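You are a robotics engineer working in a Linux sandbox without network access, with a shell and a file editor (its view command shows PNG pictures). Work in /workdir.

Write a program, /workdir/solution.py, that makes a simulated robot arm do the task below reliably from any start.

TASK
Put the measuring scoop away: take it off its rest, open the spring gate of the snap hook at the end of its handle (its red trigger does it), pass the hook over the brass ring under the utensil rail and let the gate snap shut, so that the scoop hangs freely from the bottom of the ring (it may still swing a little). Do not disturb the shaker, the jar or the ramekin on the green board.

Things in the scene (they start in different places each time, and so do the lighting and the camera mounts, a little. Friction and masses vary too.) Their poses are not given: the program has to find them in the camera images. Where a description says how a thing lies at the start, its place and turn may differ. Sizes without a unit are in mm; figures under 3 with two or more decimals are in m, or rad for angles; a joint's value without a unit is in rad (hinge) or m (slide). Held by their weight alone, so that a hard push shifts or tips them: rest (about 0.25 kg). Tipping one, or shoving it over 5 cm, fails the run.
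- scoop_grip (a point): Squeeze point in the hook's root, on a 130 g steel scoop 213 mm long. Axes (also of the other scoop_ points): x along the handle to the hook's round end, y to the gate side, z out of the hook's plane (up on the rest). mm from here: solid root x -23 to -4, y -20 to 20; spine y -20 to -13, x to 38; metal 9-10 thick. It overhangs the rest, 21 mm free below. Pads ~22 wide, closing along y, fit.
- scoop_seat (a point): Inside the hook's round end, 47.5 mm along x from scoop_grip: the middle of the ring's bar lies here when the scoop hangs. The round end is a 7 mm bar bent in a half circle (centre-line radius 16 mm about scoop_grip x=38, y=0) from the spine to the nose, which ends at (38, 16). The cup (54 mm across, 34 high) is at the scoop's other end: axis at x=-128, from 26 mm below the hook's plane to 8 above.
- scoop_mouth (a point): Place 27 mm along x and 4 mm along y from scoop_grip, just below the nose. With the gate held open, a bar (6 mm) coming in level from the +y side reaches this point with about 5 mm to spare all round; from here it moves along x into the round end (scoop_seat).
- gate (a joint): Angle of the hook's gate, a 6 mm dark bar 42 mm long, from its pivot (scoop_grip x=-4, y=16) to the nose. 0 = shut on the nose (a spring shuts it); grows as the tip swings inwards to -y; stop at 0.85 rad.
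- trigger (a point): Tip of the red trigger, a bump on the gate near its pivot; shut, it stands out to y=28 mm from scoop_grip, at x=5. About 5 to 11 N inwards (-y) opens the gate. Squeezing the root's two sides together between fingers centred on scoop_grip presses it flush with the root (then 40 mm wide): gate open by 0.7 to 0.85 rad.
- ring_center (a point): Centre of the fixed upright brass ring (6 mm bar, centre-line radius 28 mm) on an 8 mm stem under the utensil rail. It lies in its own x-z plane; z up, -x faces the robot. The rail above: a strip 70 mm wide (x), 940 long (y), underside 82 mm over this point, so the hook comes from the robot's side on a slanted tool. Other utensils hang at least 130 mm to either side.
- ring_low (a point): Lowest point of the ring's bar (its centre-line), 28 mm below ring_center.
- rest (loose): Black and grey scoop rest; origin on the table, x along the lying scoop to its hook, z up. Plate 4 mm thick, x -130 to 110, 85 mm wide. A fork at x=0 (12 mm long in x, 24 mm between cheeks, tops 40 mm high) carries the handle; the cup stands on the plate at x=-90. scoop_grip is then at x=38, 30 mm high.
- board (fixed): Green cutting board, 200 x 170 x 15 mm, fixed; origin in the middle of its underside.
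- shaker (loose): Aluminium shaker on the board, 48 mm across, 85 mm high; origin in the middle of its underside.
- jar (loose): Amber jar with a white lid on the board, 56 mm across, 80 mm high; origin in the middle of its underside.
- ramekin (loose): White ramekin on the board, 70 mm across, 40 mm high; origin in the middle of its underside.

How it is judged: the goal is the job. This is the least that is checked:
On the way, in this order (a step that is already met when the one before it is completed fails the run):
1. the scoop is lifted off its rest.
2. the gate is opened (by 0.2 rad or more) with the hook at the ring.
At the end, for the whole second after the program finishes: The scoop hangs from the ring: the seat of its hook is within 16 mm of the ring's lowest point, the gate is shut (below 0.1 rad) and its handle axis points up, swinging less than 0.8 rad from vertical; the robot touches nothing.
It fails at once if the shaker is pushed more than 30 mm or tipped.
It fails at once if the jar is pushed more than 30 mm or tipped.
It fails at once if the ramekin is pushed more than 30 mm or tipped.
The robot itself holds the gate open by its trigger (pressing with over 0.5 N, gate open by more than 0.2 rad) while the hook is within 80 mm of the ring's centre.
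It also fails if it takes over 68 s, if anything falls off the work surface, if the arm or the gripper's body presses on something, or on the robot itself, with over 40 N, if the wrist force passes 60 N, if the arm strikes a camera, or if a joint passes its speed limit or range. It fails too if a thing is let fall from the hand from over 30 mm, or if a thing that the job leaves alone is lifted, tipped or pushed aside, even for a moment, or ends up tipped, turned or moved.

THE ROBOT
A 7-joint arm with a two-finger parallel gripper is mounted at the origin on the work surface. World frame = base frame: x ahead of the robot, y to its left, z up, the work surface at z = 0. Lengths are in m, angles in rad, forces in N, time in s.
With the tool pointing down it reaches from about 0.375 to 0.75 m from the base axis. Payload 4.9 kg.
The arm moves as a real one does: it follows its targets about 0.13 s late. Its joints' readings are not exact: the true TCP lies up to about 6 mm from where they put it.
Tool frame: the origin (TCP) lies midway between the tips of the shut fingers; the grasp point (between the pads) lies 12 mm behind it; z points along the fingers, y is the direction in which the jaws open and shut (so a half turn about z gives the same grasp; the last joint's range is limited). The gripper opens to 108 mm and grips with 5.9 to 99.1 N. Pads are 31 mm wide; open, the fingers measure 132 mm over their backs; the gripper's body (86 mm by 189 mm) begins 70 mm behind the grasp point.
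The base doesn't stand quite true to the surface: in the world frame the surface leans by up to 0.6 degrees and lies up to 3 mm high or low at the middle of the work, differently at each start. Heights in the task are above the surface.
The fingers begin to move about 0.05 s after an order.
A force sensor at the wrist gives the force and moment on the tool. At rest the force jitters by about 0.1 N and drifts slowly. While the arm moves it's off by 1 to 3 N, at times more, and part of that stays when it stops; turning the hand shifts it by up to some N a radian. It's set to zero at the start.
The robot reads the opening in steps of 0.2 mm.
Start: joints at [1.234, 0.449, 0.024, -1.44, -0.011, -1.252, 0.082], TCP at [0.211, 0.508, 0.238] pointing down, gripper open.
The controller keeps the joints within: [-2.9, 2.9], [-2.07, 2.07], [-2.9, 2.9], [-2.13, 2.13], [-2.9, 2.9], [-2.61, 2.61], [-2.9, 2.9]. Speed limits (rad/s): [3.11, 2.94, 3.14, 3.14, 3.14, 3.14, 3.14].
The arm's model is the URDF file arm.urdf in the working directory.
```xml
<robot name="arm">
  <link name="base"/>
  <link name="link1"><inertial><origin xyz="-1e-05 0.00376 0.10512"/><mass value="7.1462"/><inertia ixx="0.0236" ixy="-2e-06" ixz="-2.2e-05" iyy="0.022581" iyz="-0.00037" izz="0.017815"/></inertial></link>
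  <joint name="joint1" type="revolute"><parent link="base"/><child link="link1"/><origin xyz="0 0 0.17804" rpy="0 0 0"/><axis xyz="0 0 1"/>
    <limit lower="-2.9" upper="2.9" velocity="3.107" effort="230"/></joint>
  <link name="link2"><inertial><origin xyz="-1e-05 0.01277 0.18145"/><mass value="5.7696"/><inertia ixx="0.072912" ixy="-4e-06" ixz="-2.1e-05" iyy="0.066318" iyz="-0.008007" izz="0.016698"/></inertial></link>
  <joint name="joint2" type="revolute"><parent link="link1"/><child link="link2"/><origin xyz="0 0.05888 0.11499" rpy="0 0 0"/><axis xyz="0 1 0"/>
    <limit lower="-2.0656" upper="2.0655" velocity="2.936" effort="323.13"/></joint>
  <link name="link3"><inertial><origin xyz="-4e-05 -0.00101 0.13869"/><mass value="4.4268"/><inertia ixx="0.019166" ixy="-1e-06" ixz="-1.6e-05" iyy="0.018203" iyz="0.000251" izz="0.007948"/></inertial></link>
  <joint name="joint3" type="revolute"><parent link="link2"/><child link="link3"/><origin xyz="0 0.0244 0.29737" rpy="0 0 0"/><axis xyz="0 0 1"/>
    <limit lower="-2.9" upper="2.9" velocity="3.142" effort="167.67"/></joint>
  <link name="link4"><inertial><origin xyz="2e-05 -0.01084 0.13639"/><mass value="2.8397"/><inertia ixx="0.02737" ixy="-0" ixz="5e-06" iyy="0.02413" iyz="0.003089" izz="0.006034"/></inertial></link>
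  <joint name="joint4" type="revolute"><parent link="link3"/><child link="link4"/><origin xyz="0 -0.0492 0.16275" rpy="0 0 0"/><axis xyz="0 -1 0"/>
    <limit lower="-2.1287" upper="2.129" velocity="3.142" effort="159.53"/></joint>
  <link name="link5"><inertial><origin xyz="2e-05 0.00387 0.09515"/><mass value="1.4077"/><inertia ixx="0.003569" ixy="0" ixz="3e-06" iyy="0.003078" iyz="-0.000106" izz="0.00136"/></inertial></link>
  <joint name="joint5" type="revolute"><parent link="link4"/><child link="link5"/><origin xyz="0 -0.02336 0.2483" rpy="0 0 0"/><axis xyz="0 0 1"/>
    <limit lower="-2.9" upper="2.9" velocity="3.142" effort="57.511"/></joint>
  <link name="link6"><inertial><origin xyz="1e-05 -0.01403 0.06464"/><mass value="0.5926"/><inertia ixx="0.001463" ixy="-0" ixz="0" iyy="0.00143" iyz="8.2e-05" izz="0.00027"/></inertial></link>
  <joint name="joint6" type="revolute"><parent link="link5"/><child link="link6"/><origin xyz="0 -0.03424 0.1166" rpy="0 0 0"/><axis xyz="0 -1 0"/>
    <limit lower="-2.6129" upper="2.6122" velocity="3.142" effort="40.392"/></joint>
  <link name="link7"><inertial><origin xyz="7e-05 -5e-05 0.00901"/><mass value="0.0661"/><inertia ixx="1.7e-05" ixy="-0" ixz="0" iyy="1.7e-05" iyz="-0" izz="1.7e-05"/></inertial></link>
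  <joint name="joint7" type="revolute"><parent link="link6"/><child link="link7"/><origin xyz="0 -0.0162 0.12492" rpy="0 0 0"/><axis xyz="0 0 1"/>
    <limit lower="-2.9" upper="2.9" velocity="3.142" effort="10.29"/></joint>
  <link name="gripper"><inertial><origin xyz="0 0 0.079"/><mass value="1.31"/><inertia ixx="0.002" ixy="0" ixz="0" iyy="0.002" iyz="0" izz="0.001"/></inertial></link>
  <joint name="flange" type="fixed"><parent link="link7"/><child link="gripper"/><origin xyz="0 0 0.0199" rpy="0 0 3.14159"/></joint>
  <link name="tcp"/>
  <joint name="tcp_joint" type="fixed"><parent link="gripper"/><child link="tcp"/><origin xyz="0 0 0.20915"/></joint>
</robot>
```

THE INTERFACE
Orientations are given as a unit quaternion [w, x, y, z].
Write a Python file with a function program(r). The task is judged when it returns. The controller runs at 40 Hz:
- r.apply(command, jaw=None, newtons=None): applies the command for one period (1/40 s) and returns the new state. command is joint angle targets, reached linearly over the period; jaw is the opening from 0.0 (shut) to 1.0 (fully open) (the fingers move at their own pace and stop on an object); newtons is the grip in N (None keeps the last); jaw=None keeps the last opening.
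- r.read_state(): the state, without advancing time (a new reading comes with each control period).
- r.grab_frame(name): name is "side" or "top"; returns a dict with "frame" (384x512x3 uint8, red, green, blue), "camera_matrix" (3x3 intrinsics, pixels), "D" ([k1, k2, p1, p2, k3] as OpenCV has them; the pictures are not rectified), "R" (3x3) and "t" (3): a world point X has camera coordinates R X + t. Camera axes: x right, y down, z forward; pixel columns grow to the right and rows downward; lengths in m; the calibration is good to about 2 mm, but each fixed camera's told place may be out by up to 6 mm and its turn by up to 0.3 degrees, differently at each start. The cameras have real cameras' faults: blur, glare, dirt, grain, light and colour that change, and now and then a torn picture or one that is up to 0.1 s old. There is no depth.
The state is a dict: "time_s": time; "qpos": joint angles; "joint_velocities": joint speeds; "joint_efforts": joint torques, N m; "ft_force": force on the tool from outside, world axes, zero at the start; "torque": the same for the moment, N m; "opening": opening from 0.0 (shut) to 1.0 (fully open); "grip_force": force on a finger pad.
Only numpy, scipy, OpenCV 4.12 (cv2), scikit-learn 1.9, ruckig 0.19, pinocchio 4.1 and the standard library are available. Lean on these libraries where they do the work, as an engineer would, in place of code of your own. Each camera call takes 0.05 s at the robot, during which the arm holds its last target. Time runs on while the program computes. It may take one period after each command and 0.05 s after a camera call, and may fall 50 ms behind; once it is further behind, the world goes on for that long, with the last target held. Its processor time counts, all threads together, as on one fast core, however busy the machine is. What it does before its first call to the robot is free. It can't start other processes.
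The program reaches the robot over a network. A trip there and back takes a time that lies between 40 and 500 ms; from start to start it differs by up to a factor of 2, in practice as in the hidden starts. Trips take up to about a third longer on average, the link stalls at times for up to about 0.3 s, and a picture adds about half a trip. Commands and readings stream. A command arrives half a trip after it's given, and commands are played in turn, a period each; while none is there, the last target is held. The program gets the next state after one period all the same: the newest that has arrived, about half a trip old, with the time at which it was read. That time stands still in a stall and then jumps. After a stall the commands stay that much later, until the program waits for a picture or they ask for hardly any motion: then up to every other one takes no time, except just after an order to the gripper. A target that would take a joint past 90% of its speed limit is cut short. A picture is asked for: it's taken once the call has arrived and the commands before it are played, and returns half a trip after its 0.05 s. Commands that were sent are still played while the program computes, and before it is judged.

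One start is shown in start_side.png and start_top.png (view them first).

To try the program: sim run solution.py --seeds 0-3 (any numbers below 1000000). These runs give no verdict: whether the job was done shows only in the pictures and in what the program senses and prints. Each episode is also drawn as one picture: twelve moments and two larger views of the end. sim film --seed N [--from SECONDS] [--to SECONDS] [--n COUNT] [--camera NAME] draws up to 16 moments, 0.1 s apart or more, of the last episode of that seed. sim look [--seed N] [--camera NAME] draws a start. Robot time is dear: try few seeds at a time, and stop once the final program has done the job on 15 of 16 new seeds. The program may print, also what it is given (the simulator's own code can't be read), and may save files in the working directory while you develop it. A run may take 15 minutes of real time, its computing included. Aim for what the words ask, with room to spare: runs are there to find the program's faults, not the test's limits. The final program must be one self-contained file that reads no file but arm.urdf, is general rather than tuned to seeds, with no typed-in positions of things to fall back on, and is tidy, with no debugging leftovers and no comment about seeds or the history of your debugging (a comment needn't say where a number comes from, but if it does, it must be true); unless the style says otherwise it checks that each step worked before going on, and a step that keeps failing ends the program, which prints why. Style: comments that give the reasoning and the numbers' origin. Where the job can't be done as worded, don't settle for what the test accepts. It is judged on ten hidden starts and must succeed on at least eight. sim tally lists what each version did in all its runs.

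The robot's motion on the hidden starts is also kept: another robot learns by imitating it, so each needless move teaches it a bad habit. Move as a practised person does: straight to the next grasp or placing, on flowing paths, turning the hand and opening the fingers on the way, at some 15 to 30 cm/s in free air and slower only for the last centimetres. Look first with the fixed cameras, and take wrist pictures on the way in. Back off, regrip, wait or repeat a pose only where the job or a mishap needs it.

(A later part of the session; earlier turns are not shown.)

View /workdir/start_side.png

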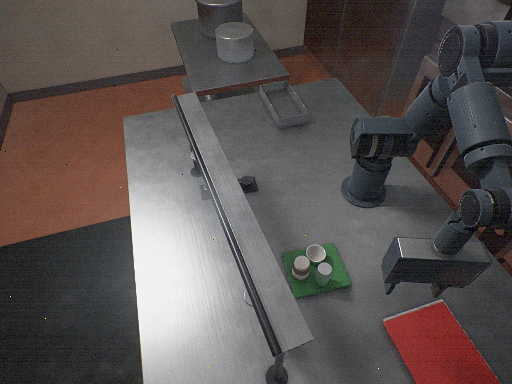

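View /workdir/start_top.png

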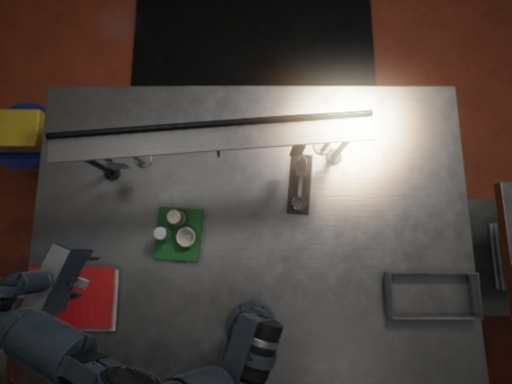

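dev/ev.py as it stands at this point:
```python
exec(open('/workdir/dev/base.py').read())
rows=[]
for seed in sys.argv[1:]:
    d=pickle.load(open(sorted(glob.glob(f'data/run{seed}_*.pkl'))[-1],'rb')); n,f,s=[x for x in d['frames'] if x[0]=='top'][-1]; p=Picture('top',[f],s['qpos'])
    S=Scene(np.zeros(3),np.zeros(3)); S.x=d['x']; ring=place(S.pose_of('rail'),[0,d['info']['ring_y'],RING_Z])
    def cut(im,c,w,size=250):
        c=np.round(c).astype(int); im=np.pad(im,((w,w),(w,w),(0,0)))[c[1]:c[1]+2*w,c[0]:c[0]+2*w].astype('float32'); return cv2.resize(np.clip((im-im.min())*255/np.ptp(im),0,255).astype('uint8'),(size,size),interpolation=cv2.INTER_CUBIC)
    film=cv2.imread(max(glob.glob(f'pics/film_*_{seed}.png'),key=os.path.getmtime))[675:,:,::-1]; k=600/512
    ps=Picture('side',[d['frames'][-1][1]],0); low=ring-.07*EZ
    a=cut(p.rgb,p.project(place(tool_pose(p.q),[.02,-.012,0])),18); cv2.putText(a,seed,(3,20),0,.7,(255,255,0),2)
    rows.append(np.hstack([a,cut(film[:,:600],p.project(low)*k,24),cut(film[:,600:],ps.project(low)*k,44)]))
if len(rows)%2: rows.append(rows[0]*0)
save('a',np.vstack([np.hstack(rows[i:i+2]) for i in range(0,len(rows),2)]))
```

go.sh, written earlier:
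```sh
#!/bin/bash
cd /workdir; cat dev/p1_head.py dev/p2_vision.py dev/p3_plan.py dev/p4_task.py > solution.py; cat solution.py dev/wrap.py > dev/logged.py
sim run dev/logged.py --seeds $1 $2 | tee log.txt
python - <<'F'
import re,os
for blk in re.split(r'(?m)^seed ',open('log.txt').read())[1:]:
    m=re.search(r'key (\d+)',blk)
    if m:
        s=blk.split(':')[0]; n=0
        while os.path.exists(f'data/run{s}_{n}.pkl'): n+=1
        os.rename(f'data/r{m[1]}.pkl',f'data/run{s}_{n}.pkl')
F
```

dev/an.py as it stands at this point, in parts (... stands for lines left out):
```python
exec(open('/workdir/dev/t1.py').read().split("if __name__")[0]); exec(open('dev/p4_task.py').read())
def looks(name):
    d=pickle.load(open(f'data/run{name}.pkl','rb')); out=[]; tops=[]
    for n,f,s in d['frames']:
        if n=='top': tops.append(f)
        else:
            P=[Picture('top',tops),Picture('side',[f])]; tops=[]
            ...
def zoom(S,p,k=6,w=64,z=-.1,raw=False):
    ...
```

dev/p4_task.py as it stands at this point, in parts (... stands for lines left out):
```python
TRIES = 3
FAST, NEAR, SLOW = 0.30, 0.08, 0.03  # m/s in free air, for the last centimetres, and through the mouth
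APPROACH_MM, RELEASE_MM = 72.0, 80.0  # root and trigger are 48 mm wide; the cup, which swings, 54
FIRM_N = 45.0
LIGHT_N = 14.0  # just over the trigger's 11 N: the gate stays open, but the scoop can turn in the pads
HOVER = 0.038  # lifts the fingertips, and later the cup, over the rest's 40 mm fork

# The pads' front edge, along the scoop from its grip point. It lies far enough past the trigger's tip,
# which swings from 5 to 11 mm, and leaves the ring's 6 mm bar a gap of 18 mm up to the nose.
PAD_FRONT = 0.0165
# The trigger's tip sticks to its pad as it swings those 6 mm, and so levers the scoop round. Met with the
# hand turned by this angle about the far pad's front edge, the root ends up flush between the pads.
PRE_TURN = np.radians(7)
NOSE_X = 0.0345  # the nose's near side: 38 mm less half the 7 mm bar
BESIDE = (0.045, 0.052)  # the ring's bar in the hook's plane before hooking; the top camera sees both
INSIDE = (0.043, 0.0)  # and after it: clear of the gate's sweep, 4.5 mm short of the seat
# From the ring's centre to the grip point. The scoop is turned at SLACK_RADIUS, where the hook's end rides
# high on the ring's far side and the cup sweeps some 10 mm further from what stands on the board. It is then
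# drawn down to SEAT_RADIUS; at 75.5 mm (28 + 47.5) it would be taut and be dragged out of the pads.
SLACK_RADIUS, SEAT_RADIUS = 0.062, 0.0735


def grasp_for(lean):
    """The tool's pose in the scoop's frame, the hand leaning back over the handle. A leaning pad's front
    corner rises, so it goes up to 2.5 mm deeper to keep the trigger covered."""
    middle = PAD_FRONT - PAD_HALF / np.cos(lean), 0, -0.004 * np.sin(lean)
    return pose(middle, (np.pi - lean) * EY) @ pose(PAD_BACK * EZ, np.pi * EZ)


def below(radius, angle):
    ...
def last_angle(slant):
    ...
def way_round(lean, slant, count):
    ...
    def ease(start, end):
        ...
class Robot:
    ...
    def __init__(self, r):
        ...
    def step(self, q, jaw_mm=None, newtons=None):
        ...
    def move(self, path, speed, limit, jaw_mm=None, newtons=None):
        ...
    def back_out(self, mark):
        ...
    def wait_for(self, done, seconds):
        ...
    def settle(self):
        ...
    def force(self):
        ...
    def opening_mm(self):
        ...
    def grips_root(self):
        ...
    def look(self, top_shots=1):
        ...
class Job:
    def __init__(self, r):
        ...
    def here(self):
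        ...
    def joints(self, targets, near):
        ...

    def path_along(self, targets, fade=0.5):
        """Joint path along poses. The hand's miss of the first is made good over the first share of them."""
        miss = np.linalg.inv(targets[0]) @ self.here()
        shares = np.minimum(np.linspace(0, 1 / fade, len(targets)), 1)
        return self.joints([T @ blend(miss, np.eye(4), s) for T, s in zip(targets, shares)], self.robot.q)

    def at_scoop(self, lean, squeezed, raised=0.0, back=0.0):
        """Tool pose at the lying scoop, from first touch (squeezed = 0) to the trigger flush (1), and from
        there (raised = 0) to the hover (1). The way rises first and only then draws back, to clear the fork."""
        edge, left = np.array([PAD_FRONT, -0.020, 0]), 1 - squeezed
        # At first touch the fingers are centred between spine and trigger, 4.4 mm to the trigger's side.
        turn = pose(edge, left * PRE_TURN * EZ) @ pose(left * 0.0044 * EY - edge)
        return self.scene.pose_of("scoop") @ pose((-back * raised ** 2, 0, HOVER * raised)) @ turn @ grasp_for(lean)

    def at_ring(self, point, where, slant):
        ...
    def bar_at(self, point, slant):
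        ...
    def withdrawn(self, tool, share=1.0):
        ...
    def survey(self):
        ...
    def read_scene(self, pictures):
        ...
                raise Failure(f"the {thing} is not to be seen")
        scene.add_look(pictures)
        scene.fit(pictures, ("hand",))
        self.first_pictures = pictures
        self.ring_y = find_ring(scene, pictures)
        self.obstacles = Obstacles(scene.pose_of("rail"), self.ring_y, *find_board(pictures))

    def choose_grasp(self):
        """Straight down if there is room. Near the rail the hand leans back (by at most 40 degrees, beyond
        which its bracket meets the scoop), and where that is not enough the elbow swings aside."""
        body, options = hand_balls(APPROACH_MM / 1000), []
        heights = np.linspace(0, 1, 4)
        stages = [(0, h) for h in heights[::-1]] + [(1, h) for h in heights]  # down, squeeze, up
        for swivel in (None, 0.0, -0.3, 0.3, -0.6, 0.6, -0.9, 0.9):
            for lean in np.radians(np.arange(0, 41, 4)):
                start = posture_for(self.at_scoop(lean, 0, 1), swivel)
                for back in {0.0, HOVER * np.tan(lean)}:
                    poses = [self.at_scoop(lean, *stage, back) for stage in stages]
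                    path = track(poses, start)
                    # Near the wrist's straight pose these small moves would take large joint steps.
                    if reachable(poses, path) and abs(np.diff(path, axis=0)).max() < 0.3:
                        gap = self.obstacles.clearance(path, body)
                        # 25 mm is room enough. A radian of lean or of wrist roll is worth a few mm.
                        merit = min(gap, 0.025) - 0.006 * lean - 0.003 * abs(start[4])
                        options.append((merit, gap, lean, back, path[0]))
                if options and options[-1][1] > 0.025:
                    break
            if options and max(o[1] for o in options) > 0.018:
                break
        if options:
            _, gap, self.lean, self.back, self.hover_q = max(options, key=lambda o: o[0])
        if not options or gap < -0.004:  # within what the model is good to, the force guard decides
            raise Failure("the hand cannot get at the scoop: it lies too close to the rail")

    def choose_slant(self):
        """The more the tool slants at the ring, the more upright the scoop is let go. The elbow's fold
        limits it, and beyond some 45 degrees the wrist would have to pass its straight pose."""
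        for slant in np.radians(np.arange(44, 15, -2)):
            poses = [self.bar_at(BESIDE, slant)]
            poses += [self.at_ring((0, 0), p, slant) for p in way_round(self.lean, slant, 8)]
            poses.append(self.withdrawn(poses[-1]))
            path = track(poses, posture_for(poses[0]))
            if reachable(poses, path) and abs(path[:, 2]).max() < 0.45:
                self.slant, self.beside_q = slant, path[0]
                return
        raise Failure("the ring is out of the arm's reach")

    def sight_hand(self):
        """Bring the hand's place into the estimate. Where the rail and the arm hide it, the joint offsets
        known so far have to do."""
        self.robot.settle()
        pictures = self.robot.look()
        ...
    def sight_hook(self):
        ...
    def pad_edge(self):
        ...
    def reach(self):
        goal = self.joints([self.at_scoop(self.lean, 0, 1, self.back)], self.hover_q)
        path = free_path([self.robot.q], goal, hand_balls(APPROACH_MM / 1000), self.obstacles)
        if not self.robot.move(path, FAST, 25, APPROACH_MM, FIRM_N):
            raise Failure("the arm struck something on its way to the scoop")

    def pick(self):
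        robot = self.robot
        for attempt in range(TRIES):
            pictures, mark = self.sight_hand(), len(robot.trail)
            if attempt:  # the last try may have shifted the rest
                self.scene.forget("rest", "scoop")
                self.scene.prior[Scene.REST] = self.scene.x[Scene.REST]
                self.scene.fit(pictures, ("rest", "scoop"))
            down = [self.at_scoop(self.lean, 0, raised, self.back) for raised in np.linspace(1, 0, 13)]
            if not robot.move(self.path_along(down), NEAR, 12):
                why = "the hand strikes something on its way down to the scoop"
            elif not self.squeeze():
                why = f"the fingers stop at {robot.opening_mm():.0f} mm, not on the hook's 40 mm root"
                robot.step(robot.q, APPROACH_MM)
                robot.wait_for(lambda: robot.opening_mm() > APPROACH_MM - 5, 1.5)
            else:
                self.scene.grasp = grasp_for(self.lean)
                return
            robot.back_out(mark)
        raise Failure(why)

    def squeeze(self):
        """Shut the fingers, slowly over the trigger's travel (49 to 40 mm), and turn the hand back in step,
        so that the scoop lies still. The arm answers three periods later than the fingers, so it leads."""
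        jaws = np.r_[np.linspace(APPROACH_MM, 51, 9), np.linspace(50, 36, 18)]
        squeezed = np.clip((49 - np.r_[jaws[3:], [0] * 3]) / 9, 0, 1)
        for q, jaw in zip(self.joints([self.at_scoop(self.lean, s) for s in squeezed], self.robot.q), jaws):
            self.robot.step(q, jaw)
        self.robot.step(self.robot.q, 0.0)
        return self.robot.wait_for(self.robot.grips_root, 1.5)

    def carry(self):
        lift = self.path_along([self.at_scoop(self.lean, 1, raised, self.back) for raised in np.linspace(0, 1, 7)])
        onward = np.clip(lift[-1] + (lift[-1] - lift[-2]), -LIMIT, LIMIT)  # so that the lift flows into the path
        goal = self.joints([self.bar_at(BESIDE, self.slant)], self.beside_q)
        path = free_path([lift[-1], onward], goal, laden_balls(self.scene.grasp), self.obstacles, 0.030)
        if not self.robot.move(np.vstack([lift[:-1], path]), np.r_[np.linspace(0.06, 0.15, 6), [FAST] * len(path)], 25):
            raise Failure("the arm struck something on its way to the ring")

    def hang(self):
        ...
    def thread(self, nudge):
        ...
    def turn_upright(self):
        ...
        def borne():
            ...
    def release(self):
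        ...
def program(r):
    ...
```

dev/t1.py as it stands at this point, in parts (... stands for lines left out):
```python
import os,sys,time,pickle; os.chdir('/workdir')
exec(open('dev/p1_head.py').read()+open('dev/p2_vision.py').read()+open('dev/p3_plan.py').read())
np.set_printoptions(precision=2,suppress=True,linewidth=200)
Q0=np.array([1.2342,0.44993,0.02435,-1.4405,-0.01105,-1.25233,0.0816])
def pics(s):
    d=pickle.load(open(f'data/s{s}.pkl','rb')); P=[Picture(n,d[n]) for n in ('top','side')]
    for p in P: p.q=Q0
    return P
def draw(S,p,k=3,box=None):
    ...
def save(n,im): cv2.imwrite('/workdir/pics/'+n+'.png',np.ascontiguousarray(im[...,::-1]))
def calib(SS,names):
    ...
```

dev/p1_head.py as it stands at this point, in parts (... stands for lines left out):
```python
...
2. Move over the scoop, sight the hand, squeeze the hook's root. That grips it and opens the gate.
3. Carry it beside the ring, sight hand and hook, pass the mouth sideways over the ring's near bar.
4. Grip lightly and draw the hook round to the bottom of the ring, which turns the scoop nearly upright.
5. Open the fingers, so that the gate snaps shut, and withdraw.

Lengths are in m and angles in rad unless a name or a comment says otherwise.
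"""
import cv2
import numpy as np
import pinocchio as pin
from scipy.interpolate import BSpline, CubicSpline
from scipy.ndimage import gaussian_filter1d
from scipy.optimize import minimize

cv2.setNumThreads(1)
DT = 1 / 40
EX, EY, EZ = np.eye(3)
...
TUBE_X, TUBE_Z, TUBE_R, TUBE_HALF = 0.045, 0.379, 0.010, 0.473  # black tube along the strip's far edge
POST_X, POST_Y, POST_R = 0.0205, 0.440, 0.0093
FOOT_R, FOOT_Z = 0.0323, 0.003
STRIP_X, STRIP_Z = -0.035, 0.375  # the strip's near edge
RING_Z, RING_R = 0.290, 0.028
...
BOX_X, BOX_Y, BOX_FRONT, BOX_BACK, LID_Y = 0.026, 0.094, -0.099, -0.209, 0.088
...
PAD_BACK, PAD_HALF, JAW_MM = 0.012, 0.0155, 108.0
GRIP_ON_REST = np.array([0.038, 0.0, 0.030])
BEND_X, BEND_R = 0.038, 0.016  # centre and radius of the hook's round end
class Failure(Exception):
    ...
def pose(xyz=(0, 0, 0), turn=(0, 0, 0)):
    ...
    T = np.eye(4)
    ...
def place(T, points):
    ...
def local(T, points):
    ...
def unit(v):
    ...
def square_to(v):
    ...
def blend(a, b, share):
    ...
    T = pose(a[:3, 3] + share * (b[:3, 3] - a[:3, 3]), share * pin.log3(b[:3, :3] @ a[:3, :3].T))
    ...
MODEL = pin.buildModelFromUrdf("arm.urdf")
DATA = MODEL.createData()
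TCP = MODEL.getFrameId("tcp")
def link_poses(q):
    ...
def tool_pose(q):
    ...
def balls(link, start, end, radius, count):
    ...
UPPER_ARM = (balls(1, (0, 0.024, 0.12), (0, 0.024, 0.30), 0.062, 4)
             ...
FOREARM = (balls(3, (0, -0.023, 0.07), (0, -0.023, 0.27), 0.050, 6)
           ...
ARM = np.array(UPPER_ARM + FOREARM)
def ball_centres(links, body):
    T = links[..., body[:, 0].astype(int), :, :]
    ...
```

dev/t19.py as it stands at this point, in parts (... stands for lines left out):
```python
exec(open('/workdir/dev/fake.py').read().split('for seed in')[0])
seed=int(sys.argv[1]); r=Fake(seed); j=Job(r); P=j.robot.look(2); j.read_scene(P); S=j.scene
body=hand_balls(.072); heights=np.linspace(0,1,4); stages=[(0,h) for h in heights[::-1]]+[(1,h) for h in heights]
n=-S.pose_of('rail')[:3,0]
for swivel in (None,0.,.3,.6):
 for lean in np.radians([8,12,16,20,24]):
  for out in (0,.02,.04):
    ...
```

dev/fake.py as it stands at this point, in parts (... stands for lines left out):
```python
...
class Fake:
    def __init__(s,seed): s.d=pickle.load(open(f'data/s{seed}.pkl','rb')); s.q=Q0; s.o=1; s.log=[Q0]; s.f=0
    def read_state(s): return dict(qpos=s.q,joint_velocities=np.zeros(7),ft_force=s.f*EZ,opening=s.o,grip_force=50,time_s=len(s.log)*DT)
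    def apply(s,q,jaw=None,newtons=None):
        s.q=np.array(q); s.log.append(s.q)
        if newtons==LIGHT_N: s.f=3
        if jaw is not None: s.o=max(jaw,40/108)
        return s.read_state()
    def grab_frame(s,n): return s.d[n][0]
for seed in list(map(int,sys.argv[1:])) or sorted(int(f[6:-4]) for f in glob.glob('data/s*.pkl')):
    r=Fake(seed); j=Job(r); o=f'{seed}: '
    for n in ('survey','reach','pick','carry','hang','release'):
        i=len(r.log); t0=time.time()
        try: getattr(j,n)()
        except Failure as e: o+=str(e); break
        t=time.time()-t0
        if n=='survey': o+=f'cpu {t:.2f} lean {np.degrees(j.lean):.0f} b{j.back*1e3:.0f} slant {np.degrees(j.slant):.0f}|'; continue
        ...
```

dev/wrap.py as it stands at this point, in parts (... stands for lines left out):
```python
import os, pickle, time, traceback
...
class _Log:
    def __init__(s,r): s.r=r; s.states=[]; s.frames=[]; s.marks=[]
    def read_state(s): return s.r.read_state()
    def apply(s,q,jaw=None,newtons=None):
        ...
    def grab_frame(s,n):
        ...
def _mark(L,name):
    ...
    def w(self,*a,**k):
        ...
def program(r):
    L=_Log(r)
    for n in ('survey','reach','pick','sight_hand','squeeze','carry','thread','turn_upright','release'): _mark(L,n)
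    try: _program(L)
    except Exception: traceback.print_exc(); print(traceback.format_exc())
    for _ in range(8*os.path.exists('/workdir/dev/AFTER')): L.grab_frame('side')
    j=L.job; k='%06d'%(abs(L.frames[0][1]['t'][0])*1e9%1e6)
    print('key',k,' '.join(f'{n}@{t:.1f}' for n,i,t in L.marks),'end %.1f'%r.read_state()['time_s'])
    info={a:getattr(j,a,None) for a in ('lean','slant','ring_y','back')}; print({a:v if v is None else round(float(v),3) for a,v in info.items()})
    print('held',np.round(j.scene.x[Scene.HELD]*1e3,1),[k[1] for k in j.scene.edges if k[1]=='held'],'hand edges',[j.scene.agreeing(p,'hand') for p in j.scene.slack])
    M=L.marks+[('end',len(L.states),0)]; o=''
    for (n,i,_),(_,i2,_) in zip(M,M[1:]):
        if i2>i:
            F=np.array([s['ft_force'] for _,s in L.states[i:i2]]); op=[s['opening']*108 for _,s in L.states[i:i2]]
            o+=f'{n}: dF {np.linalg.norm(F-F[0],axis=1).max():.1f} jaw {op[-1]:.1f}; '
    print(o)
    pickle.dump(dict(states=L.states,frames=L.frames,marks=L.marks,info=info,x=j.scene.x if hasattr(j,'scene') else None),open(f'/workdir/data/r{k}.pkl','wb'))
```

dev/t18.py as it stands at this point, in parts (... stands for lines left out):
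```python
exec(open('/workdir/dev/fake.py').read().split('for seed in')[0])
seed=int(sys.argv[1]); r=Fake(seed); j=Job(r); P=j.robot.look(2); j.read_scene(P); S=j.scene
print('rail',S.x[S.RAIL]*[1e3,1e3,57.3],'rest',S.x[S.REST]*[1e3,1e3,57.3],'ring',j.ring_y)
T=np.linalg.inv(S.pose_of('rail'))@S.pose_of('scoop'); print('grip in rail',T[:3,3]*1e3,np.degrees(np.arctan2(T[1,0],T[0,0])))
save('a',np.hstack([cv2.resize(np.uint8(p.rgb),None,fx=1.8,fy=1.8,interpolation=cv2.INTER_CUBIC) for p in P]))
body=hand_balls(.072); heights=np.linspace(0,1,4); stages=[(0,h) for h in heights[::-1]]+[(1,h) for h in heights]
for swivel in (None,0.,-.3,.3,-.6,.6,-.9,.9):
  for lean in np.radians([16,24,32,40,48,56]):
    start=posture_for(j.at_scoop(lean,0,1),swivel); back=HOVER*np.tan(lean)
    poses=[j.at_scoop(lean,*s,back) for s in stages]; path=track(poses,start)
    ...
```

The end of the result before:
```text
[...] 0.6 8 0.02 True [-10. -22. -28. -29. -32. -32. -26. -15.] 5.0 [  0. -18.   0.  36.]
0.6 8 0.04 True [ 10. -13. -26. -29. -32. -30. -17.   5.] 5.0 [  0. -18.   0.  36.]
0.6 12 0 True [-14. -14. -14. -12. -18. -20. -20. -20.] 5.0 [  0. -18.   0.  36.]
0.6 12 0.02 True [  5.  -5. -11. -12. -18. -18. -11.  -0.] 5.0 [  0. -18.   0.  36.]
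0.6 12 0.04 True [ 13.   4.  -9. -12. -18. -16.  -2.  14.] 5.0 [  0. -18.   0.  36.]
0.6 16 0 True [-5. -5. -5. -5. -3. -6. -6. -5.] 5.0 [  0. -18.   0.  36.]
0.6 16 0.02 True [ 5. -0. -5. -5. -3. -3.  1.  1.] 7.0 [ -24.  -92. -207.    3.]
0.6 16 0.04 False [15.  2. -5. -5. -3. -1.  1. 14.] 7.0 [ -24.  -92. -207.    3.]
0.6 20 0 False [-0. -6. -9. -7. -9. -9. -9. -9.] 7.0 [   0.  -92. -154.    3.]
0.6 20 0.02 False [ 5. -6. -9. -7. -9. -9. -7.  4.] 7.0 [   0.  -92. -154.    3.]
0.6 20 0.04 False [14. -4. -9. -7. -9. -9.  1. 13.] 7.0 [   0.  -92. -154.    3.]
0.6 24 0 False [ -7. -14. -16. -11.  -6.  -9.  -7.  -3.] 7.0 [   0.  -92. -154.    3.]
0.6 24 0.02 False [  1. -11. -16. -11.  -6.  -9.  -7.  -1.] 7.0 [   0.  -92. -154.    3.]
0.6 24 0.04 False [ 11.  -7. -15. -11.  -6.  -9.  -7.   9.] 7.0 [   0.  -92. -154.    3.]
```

```bash
cd /workdir && python dev/fake.py > before.txt; cp dev/p4_task.py dev/p4_task.bak && python - <<'F'
s=open('dev/p4_task.py').read()
def rep(a,b):
    global s
    assert s.count(a)==1,(a,s.count(a)); s=s.replace(a,b)
rep('''    def at_scoop(self, lean, squeezed, raised=0.0, back=0.0):
''','''    def at_scoop(self, stance, squeezed, raised=0.0):
''')
rep('''        return self.scene.pose_of("scoop") @ pose((-back * raised ** 2, 0, HOVER * raised)) @ turn @ grasp_for(lean)
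''','''        shift = pose((-stance.back * raised ** 2, 0, HOVER * raised))
        return self.scene.pose_of("scoop") @ shift @ turn @ pose(turn=stance.tilt * EX) @ grasp_for(stance.lean)
''')
a=s.index('    def choose_grasp(self):'); b=s.index('    def choose_slant(self):')
s=s[:a]+'''    def choose_grasp(self):
        """Straight down if there is room. Near the rail the hand leans back (by at most 40 degrees, beyond
        which its bracket meets the scoop). A scoop that lies askew under the rail may leave less than 10 mm
        even so; then the hand also tilts sideways, and leans less so that the lower finger clears the rest."""
        options = self.stances(0.0, 40)
        if not any(gap > 0.010 for _, gap, *_ in options):
            to_rail = self.scene.pose_of("scoop")[:3, 1] @ self.scene.pose_of("rail")[:3, 0]
            options += self.stances(np.copysign(TILT, to_rail), 24)
        if options:
            _, gap, self.stance, self.hover_q = max(options, key=lambda o: o[0])
        if not options or gap < -0.004:  # within what the model is good to, the force guard decides
            raise Failure("the hand cannot get at the scoop: it lies too close to the rail")
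        self.lean = self.stance.lean

    def stances(self, tilt, most_lean_deg):
        """Reachable stances with this tilt, as (merit, gap to the obstacles, stance, joints at the hover).
        The elbow swings aside only as far as it must to make room."""
        body, options = hand_balls(APPROACH_MM / 1000), []
        heights = np.linspace(0, 1, 4)
        stages = [(0, h) for h in heights[::-1]] + [(1, h) for h in heights]  # down, squeeze, up
        for swivel in (None, 0.0, -0.3, 0.3, -0.6, 0.6, -0.9, 0.9):
            for lean in np.radians(np.arange(0, most_lean_deg + 1, 4)):
                start = posture_for(self.at_scoop(Stance(lean, tilt, 0.0), 0, 1), swivel)
                for back in {0.0, HOVER * np.tan(lean)}:
                    stance = Stance(lean, tilt, back)
                    poses = [self.at_scoop(stance, *stage) for stage in stages]
                    path = track(poses, start)
                    # Near the wrist's straight pose these small moves would take large joint steps.
                    if reachable(poses, path) and abs(np.diff(path, axis=0)).max() < 0.3:
                        gap = self.obstacles.clearance(path, body)
                        # 25 mm is room enough. A radian of lean or of wrist roll is worth a few mm.
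                        merit = min(gap, 0.025) - 0.006 * lean - 0.003 * abs(start[4])
                        options.append((merit, gap, stance, path[0]))
                if options and options[-1][1] > 0.025:
                    break
            if options and max(o[1] for o in options) > 0.018:
                break
        return options

'''+s[b:]
rep('self.at_scoop(self.lean, 0, 1, self.back)','self.at_scoop(self.stance, 0, 1)')
rep('self.at_scoop(self.lean, 0, raised, self.back)','self.at_scoop(self.stance, 0, raised)')
rep('self.at_scoop(self.lean, s)','self.at_scoop(self.stance, s)')
rep('self.at_scoop(self.lean, 1, raised, self.back)','self.at_scoop(self.stance, 1, raised)')
rep('''NOSE_X = 0.0345''','''# A sideways tilt of the hand that moves the wrist by some 35 mm. Should the scoop stay level in the tilted
# pads, its nose is out by under 2 mm, and that along the ring's bar, so the hooking can ignore it.
TILT = np.radians(6)
NOSE_X = 0.0345''')
rep('''

def grasp_for(lean):''','''
# How the hand stands at the lying scoop: its lean over the handle, its tilt, and how far back it hovers.
Stance = namedtuple("Stance", "lean tilt back")


def grasp_for(lean):''')
open('dev/p4_task.py','w').write(s)
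h=open('dev/p1_head.py').read().replace('import cv2\n','from collections import namedtuple\n\nimport cv2\n',1); open('dev/p1_head.py','w').write(h)
f=open('dev/fake.py').read().replace("b{j.back*1e3:.0f}","b{j.stance.back*1e3:.0f} t{np.degrees(j.stance.tilt):.0f}"); open('dev/fake.py','w').write(f)
w=open('dev/wrap.py').read().replace("print('held'","print(getattr(j,'stance',None)); print('held'").replace(",'back')",")"); open('dev/wrap.py','w').write(w)
F
python dev/fake.py > after.txt; grep -v ' t0 ' after.txt; echo; for s in $(grep -v ' t0 ' after.txt | cut -d: -f1); do grep "^$s:" before.txt; done; echo; cut -c1-150 after.txt
```

```text
27: cpu 0.80 lean 24 b17 t6 slant 30| reach 2.3s cpu0.06 L1.02 c20 w1.0| pick 1.6s c10 w0.9| carry 2.0s cpu0.05 L1.08 c6 w1.5| hang 4.0s c28 w0.3| release 1.0s c32 w0.4| [0.95 2.1  1.65 1.25 1.04]
102: cpu 0.87 lean 12 b0 t6 slant 40| reach 2.7s cpu0.06 L1.10 c4 w0.6| pick 1.6s c4 w0.4| carry 2.5s cpu0.05 L1.11 c6 w1.5| hang 3.9s c42 w0.4| release 1.0s c39 w0.3| [0.22 2.08 0.74 1.25 1.11]

27: cpu 0.62 lean 24 b17 slant 30| reach 2.3s cpu0.05 L1.01 c19 w0.7| pick 1.6s c8 w0.5| carry 2.0s cpu0.05 L1.10 c3 w1.5| hang 4.0s c28 w0.3| release 1.0s c32 w0.4| [0.75 2.1  0.82 1.25 0.69]
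102: the hand cannot get at the scoop: it lies too close to the rail [0.02 1.44 0.01 1.25 0.08]

0: cpu 0.43 lean 4 b0 t0 slant 34| reach 3.3s cpu0.06 L1.01 c31 w0.7| pick 1.6s c34 w0.4| carry 2.0s cpu0.04 L1.06 c12 w1.4| hang 3.7s c33 w0.2| relea
1: cpu 0.41 lean 0 b0 t0 slant 44| reach 2.3s cpu0.03 L1.00 c51 w0.5| pick 1.6s c46 w0.3| carry 2.0s cpu0.05 L1.07 c12 w1.5| hang 3.6s c51 w0.4| relea
2: cpu 0.40 lean 0 b0 t0 slant 44| reach 3.4s cpu0.04 L1.01 c35 w0.7| pick 1.6s c142 w0.3| carry 2.1s cpu0.04 L1.07 c12 w0.8| hang 3.7s c51 w0.3| rele
3: cpu 0.41 lean 0 b0 t0 slant 36| reach 3.3s cpu0.05 L1.01 c26 w0.6| pick 1.6s c61 w0.3| carry 1.9s cpu0.04 L1.06 c12 w1.2| hang 3.7s c36 w0.2| relea
4: cpu 0.43 lean 4 b0 t0 slant 38| reach 2.0s cpu0.03 L1.00 c45 w0.5| pick 1.6s c43 w0.4| carry 2.3s cpu0.05 L1.08 c12 w1.1| hang 3.8s c38 w0.4| relea
5: cpu 0.42 lean 12 b0 t0 slant 38| reach 3.7s cpu0.06 L1.01 c31 w0.6| pick 1.6s c39 w0.4| carry 1.9s cpu0.04 L1.06 c12 w1.1| hang 3.9s c39 w0.4| rele
6: cpu 0.42 lean 12 b0 t0 slant 30| reach 3.6s cpu0.09 L1.01 c30 w0.8| pick 1.6s c34 w0.4| carry 2.1s cpu0.04 L1.06 c12 w0.6| hang 3.9s c27 w0.3| rele
7: cpu 0.41 lean 0 b0 t0 slant 38| reach 2.4s cpu0.04 L1.01 c146 w0.6| pick 1.6s c144 w0.3| carry 1.8s cpu0.04 L1.05 c12 w0.8| hang 3.7s c39 w0.2| rel
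8: cpu 0.41 lean 0 b0 t0 slant 38| reach 3.4s cpu0.04 L1.01 c43 w0.7| pick 1.6s c97 w0.3| carry 2.1s cpu0.04 L1.07 c11 w0.8| hang 3.7s c38 w0.2| relea
9: cpu 0.41 lean 0 b0 t0 slant 40| reach 3.8s cpu0.04 L1.02 c41 w0.6| pick 1.6s c48 w0.4| carry 2.4s cpu0.04 L1.07 c12 w0.7| hang 3.7s c42 w0.2| relea
10: cpu 0.41 lean 0 b0 t0 slant 44| reach 2.0s cpu0.04 L1.00 c161 w0.4| pick 1.6s c161 w0.4| carry 2.8s cpu0.05 L1.07 c12 w0.7| hang 3.8s c50 w0.4| re
11: cpu 0.42 lean 8 b0 t0 slant 32| reach 2.3s cpu0.04 L1.00 c28 w0.5| pick 1.6s c28 w0.4| carry 1.8s cpu0.04 L1.07 c12 w1.4| hang 3.8s c29 w0.2| rele
14: cpu 0.68 lean 12 b0 t0 slant 38| reach 2.5s cpu0.06 L1.06 c20 w0.6| pick 1.6s c15 w0.4| carry 2.3s cpu0.05 L1.07 c12 w1.5| hang 3.9s c39 w0.4| rel
18: cpu 0.43 lean 12 b0 t0 slant 28| reach 2.6s cpu0.04 L1.00 c26 w0.5| pick 1.6s c28 w0.4| carry 1.9s cpu0.05 L1.06 c12 w0.9| hang 3.8s c24 w0.3| rel
21: cpu 0.41 lean 4 b0 t0 slant 34| reach 3.8s cpu0.05 L1.02 c34 w0.7| pick 1.6s c39 w0.4| carry 2.8s cpu0.05 L1.05 c12 w1.0| hang 3.7s c32 w0.2| rele
24: cpu 0.41 lean 0 b0 t0 slant 28| reach 3.8s cpu0.07 L1.01 c30 w0.7| pick 1.6s c71 w0.3| carry 2.5s cpu0.04 L1.06 c12 w0.5| hang 3.7s c23 w0.3| rele
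27: cpu 0.80 lean 24 b17 t6 slant 30| reach 2.3s cpu0.06 L1.02 c20 w1.0| pick 1.6s c10 w0.9| carry 2.0s cpu0.05 L1.08 c6 w1.5| hang 4.0s c28 w0.3| rel
34: cpu 0.93 lean 40 b32 t0 slant 36| reach 3.8s cpu0.07 L1.01 c25 w1.1| pick 1.7s c1 w0.6| carry 3.1s cpu0.07 L1.12 c8 w1.5| hang 4.4s c42 w0.2| rele
36: cpu 0.42 lean 0 b0 t0 slant 34| reach 2.1s cpu0.04 L1.00 c148 w0.5| pick 1.6s c147 w0.4| carry 2.6s cpu0.05 L1.08 c12 w0.6| hang 3.7s c32 w0.2| re
37: cpu 0.44 lean 8 b0 t0 slant 28| reach 3.3s cpu0.06 L1.01 c32 w0.7| pick 1.6s c39 w0.4| carry 2.0s cpu0.04 L1.06 c12 w1.0| hang 3.8s c23 w0.3| rele
41: cpu 0.41 lean 0 b0 t0 slant 38| reach 1.8s cpu0.03 L1.00 c176 w0.5| pick 1.6s c175 w0.3| carry 2.6s cpu0.05 L1.06 c12 w0.6| hang 3.7s c38 w0.2| re
47: cpu 0.44 lean 4 b0 t0 slant 24| reach 2.2s cpu0.04 L1.00 c41 w0.5| pick 1.6s c39 w0.4| carry 2.0s cpu0.06 L1.09 c12 w0.6| hang 3.7s c17 w0.2| rele
48: cpu 0.44 lean 8 b5 t0 slant 36| reach 3.8s cpu0.05 L1.01 c27 w0.6| pick 1.6s c25 w0.4| carry 2.4s cpu0.05 L1.06 c12 w0.8| hang 3.8s c36 w0.2| rele
50: cpu 0.76 lean 24 b17 t0 slant 36| reach 2.1s cpu0.07 L1.21 c19 w0.9| pick 1.6s c9 w0.6| carry 2.4s cpu0.05 L1.12 c2 w1.5| hang 4.1s c37 w0.3| rele
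51: cpu 0.45 lean 0 b0 t0 slant 24| reach 2.3s cpu0.04 L1.00 c96 w0.5| pick 1.6s c92 w0.3| carry 2.2s cpu0.05 L1.08 c12 w0.5| hang 3.7s c17 w0.2| rele
59: cpu 0.44 lean 24 b17 t0 slant 44| reach 2.1s cpu0.04 L1.01 c48 w0.9| pick 1.6s c30 w0.4| carry 2.7s cpu0.05 L1.09 c12 w1.5| hang 4.0s c53 w0.3| re
60: cpu 0.71 lean 40 b32 t0 slant 42| reach 1.9s cpu0.06 L1.01 c35 w1.5| pick 1.7s c11 w0.5| carry 3.1s cpu0.06 L1.16 c11 w1.5| hang 4.3s c52 w0.3| re
62: cpu 0.42 lean 0 b0 t0 slant 34| reach 2.5s cpu0.04 L1.01 c95 w0.6| pick 1.6s c94 w0.3| carry 1.8s cpu0.04 L1.04 c12 w1.0| hang 3.7s c32 w0.3| rele
66: cpu 0.70 lean 40 b32 t0 slant 34| reach 3.2s cpu0.05 L1.02 c26 w1.1| pick 1.7s c16 w0.6| carry 3.4s cpu0.05 L1.13 c12 w1.5| hang 4.4s c38 w0.2| re
67: cpu 0.44 lean 20 b14 t0 slant 24| reach 3.4s cpu0.05 L1.01 c31 w0.7| pick 1.6s c19 w0.4| carry 1.8s cpu0.05 L1.02 c12 w0.7| hang 4.0s c19 w0.2| re
102: cpu 0.87 lean 12 b0 t6 slant 40| reach 2.7s cpu0.06 L1.10 c4 w0.6| pick 1.6s c4 w0.4| carry 2.5s cpu0.05 L1.11 c6 w1.5| hang 3.9s c42 w0.4| relea
```

```bash
cd /workdir && cat > dev/t20.py <<'F'
exec(open('/workdir/dev/fake.py').read().split('for seed in')[0])
for seed in (102,27,34,50,14,60):
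    r=Fake(seed); j=Job(r); j.read_scene(j.robot.look(2)); S=j.scene
    T=np.linalg.inv(S.pose_of('rail'))@S.pose_of('scoop'); print(seed,'grip in rail',T[:3,3]*1e3,np.degrees(np.arctan2(T[1,0],T[0,0])))
    for t in (-9,-6,0,6,9):
        o=j.stances(np.radians(t),40); d={}
        for m,g,s,q in o: k=round(np.degrees(s.lean)); d[k]=max(d.get(k,-99),round(g*1e3))
        print('  ',t,d)
F
python dev/t20.py
```

```text
102 grip in rail [ -8.16 131.1   30.  ] -51.26971149508282
   -9 {0: -74, 4: -69, 8: -66, 12: -55, 16: -42, 20: -28, 24: -27, 28: -33, 32: -32, 36: -28, 40: -21}
   -6 {0: -72, 4: -71, 8: -58, 12: -44, 16: -30, 20: -18, 24: -25, 28: -29, 32: -34, 36: -31, 40: -25}
   0 {0: -64, 4: -48, 8: -34, 12: -19, 16: -5, 20: -9, 24: -16, 28: -20, 32: -24, 36: -26, 40: -25}
   6 {0: -39, 4: -22, 8: -6, 12: 5, 16: 2, 20: 1, 24: -4, 28: -8, 32: -13, 36: -14, 40: -14}
   9 {0: -27, 4: -9, 8: 7, 12: 7, 16: 4, 20: 2, 24: 1, 28: -2, 32: -7, 36: -9, 40: -9}
27 grip in rail [-39.68 167.13  30.  ] -28.416744312933833
   -9 {0: -58, 4: -37, 8: -31, 12: -23, 16: -13, 20: -3, 24: 7, 28: 17, 32: 27}
   -6 {0: -49, 4: -29, 8: -32, 12: -24, 16: -14, 20: -5, 24: 5, 28: 15}
   0 {0: -33, 4: -23, 8: -19, 12: -18, 16: -12, 20: -4, 24: 4}
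   6 {0: -18, 4: -12, 8: -10, 12: -8, 16: -4, 20: 1, 24: 6}
   9 {0: -12, 4: -8, 8: -6, 12: -4, 16: 0, 20: 3, 24: 8}
34 grip in rail [  -1.59 -352.15   30.  ] 28.824506407386277
   -9 {0: -45, 4: -29, 8: -25, 12: -18, 16: -11, 20: -4, 24: -2, 28: -2, 32: -3, 36: -2, 40: 2}
   -6 {0: -53, 4: -32, 8: -29, 12: -20, 16: -11, 20: -8, 24: -6, 28: -7, 32: -7, 36: -6, 40: 0}
   0 {0: -71, 4: -49, 8: -28, 12: -20, 16: -12, 20: -11, 24: -12, 28: -11, 32: -9, 36: -5, 40: 0}
   6 {0: -76, 4: -66, 8: -47, 12: -29, 16: -12, 20: -10, 24: -10, 28: -6, 32: -3, 36: -2, 40: 3}
   9 {0: -88, 4: -72, 8: -55, 12: -37, 16: -22, 20: -12, 24: -9, 28: -9, 32: -7, 36: -5, 40: 1}
50 grip in rail [-51.39 266.66  30.  ] -36.87700769873293
   -9 {0: -53, 4: -36, 8: -28, 12: -20, 16: -12, 20: -7, 24: 0, 28: 7, 32: 15}
   -6 {0: -42, 4: -33, 8: -24, 12: -18, 16: -11, 20: -4, 24: 1, 28: 8}
   0 {0: -23, 4: -21, 8: -18, 12: -13, 16: -7, 20: -1, 24: 2}
   6 {0: -17, 4: -12, 8: -13, 12: -10, 16: -4, 20: 2}
   9 {0: -12, 4: -18, 8: -9, 12: -6, 16: -2, 20: 4}
14 grip in rail [-35.27 118.89  30.  ] -42.29450195931898
   -9 {0: -70, 4: -54, 8: -37, 12: -18, 16: -5, 20: -9, 24: -10, 28: -12, 32: -8, 36: 0, 40: 9}
   -6 {0: -61, 4: -43, 8: -25, 12: -7, 16: 1, 20: -1, 24: -2, 28: -4, 32: -2, 36: 3, 40: 10}
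   0 {0: -37, 4: -19, 8: -1, 12: 16, 16: 15, 20: 12, 24: 11, 28: 13, 32: 11, 40: 17, 36: 12}
   6 {0: -34, 4: -11, 8: 12, 12: 24, 16: 24, 20: 24, 24: 25}
   9 {0: -30, 4: -6, 8: 18, 12: 28}
60 grip in rail [-30.86 354.17  30.  ] -42.38888411111809
   -9 {0: -70, 4: -57, 8: -41, 12: -23, 16: -12, 20: -9, 24: -11, 28: -6, 32: -2, 36: 4, 40: 11}
   -6 {0: -65, 4: -47, 8: -29, 12: -12, 16: -12, 20: -10, 24: -11, 28: -9, 32: -3, 36: 3, 40: 10}
   0 {0: -41, 4: -24, 8: -8, 12: -7, 16: -6, 20: -6, 24: -4, 28: -6, 32: -2, 36: 4, 40: 11}
   6 {0: -20, 4: -15, 8: -9, 12: -5, 16: 0, 20: 3, 24: 4, 28: 4, 32: 5, 36: 10, 40: 15}
   9 {0: -21, 4: -12, 8: -7, 12: -2, 16: 4, 20: 8, 24: 9, 28: 9, 32: 10, 36: 13, 40: 18}
```

```bash
cd /workdir && python - <<'F'
s=open('dev/p4_task.py').read()
a='''                        # 25 mm is room enough. A radian of lean or of wrist roll is worth a few mm.
                        merit = min(gap, 0.025) - 0.006 * lean - 0.003 * abs(start[4])
'''
b='''                        # 25 mm is room enough. The tilt, or a radian of lean or wrist roll, costs a few mm.
                        merit = min(gap, 0.025) - 0.04 * abs(tilt) - 0.006 * lean - 0.003 * abs(start[4])
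'''
assert a in s; open('dev/p4_task.py','w').write(s.replace(a,b))
F
python dev/fake.py | grep -v ' t0 '; dev/go.sh 102 && python dev/ev.py 102
```

View /workdir/pics/a.png

```text
102: cpu 0.91 lean 12 b0 t6 slant 40| reach 2.7s cpu0.07 L1.10 c4 w0.6| pick 1.6s c4 w0.4| carry 2.5s cpu0.05 L1.11 c6 w1.5| hang 3.9s c42 w0.4| release 1.0s c39 w0.3| [0.22 2.08 0.74 1.25 1.11]
seed 102: ran (17.12 s, 1.27 s of it while the program computed)
  peaks (forces smoothed over 0.04 s; joint_speed as a share of its limit): {'wrist_N': 4.83, 'joint_speed': 0.47}
  printed:
    The scoop hangs on the ring.
    key 942671 survey@0.0 reach@1.5 pick@4.3 sight_hand@4.3 squeeze@5.8 carry@6.7 sight_hand@9.3 thread@10.2 turn_upright@12.3 release@14.0 end 15.7
    {'lean': 0.209, 'slant': 0.698, 'ring_y': -0.007}
    Stance(lean=np.float64(0.20943951023931956), tilt=np.float64(0.10471975511965978), back=0.0)
    held [-0.4  0.1 -0.   9.2] ['held'] hand edges [9, 19, 13, 5, 18, 21]
    reach: dF 3.4 jaw 71.9; sight_hand: dF 2.6 jaw 71.9; squeeze: dF 3.9 jaw 39.7; carry: dF 7.7 jaw 39.7; sight_hand: dF 2.9 jaw 39.7; thread: dF 1.7 jaw 39.7; turn_upright: dF 4.2 jaw 40.2; release: dF 4.3 jaw 79.9; 
seed 102 drawn, picture: /workdir/pics/film_56_102.png
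1 run
```

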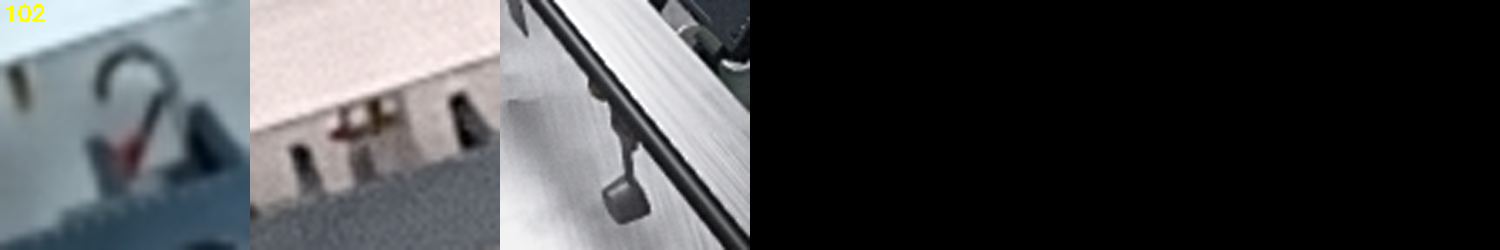

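```bash
cd /workdir && cat > dev/ends.py <<'F'
import cv2,sys,glob,os,numpy as np
rows=[]
for s in sys.argv[1:]:
    f=cv2.imread(max(glob.glob(f'/workdir/pics/film_*_{s}.png'),key=os.path.getmtime))[675:]
    a=cv2.resize(f[90:270,170:430],None,fx=2.5,fy=2.5,interpolation=cv2.INTER_CUBIC); b=cv2.resize(f[140:365,740:940],None,fx=2,fy=2,interpolation=cv2.INTER_CUBIC)
    cv2.putText(a,s,(3,20),0,.7,(0,255,255),2); rows.append(np.hstack([a,b]))
if len(rows)%2: rows.append(rows[0]*0)
cv2.imwrite('/workdir/pics/a.png',np.vstack([np.hstack(rows[i:i+2]) for i in range(0,len(rows),2)]))
F
sim run solution.py --seeds 104-107 | grep -v drawn; python dev/ends.py 104 105 106 107
```

View /workdir/pics/a.png

```text
seed 104: ran (15.58 s, 0.7 s of it while the program computed)
  peaks (forces smoothed over 0.04 s; joint_speed as a share of its limit): {'wrist_N': 6.67, 'joint_speed': 0.44}
  printed:
    The scoop hangs on the ring.
seed 105: ran (15.95 s, 0.61 s of it while the program computed)
  peaks (forces smoothed over 0.04 s; joint_speed as a share of its limit): {'wrist_N': 3.57, 'joint_speed': 0.16}
  printed:
    The scoop hangs on the ring.
seed 106: ran (16.86 s, 0.71 s of it while the program computed)
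  peaks (forces smoothed over 0.04 s; joint_speed as a share of its limit): {'wrist_N': 6.58, 'joint_speed': 0.36}
  printed:
    The scoop hangs on the ring.
seed 107: ran (22.14 s, 1.17 s of it while the program computed)
  peaks (forces smoothed over 0.04 s; joint_speed as a share of its limit): {'wrist_N': 10.98, 'joint_speed': 0.48}
  printed:
    The scoop hangs on the ring.
4 run
```

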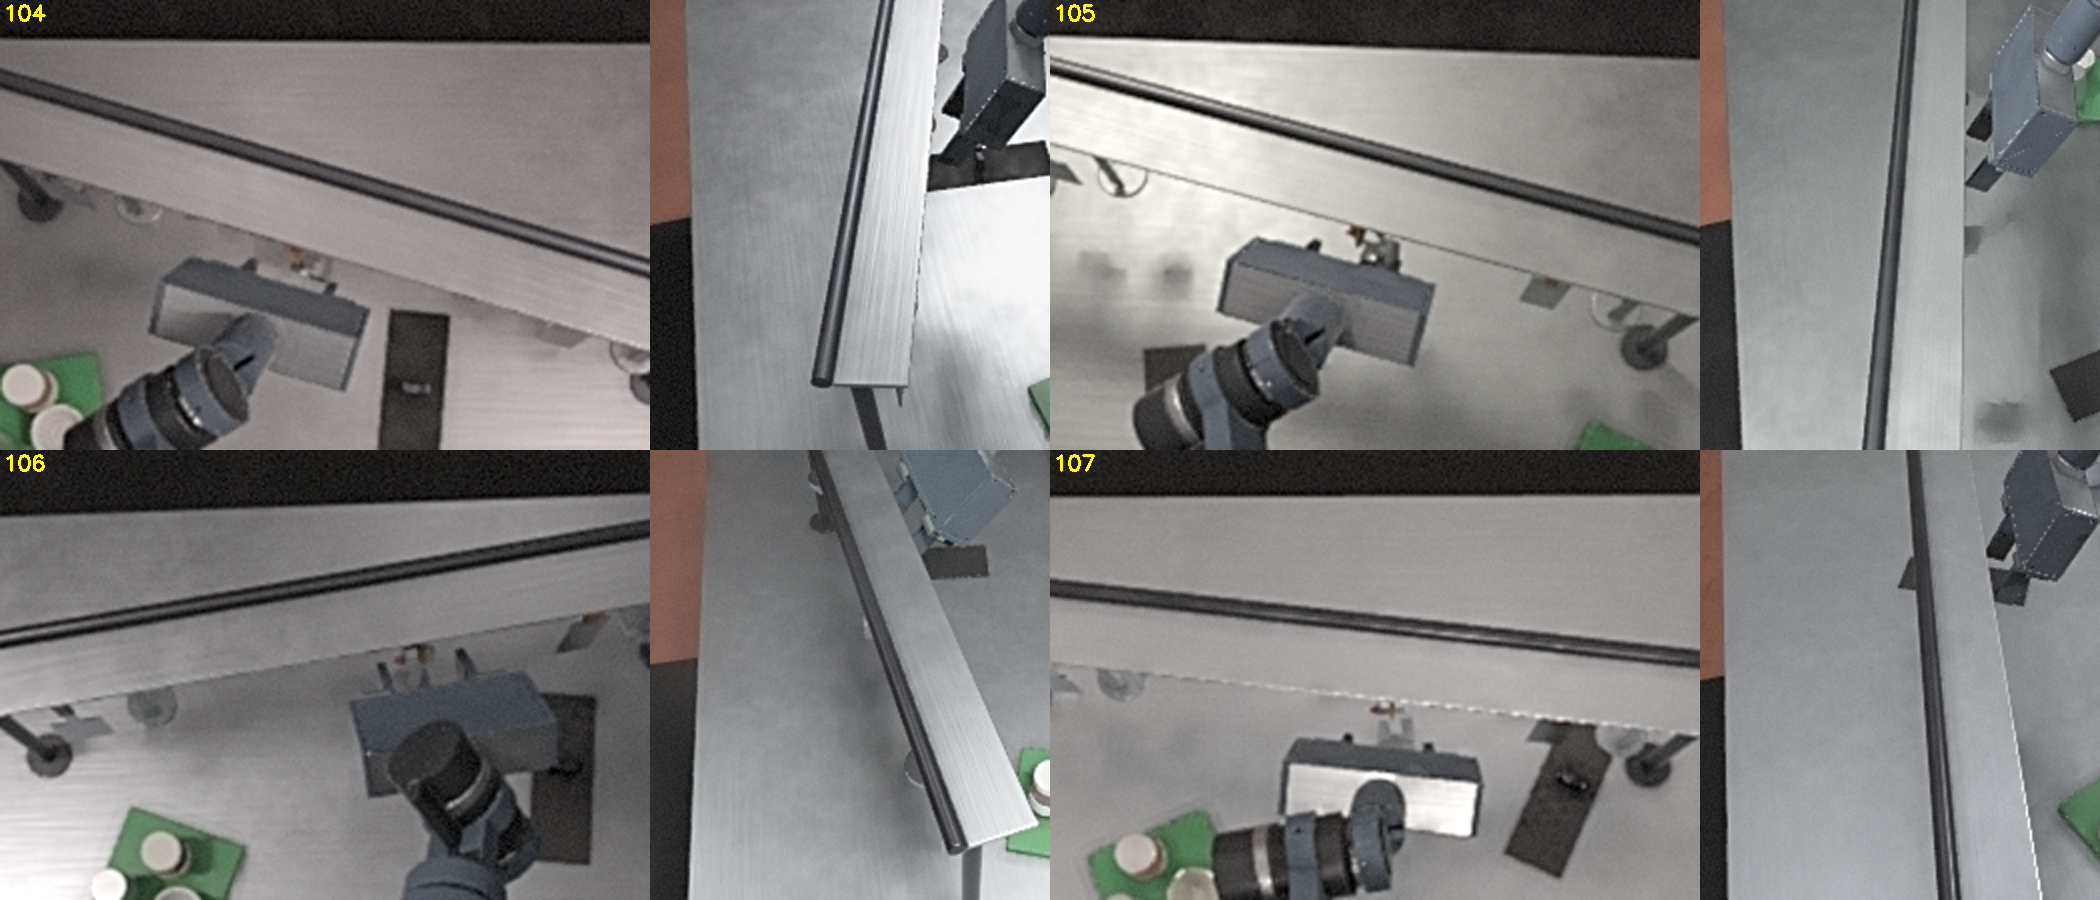

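```bash
cd /workdir && sim film --seed 107 --from 4 --to 19 --n 16 --camera top; cp $(ls -t pics/part_* | head -1) pics/b.png
```

View /workdir/pics/b.png

```text
picture: /workdir/pics/part_6_107.png
```

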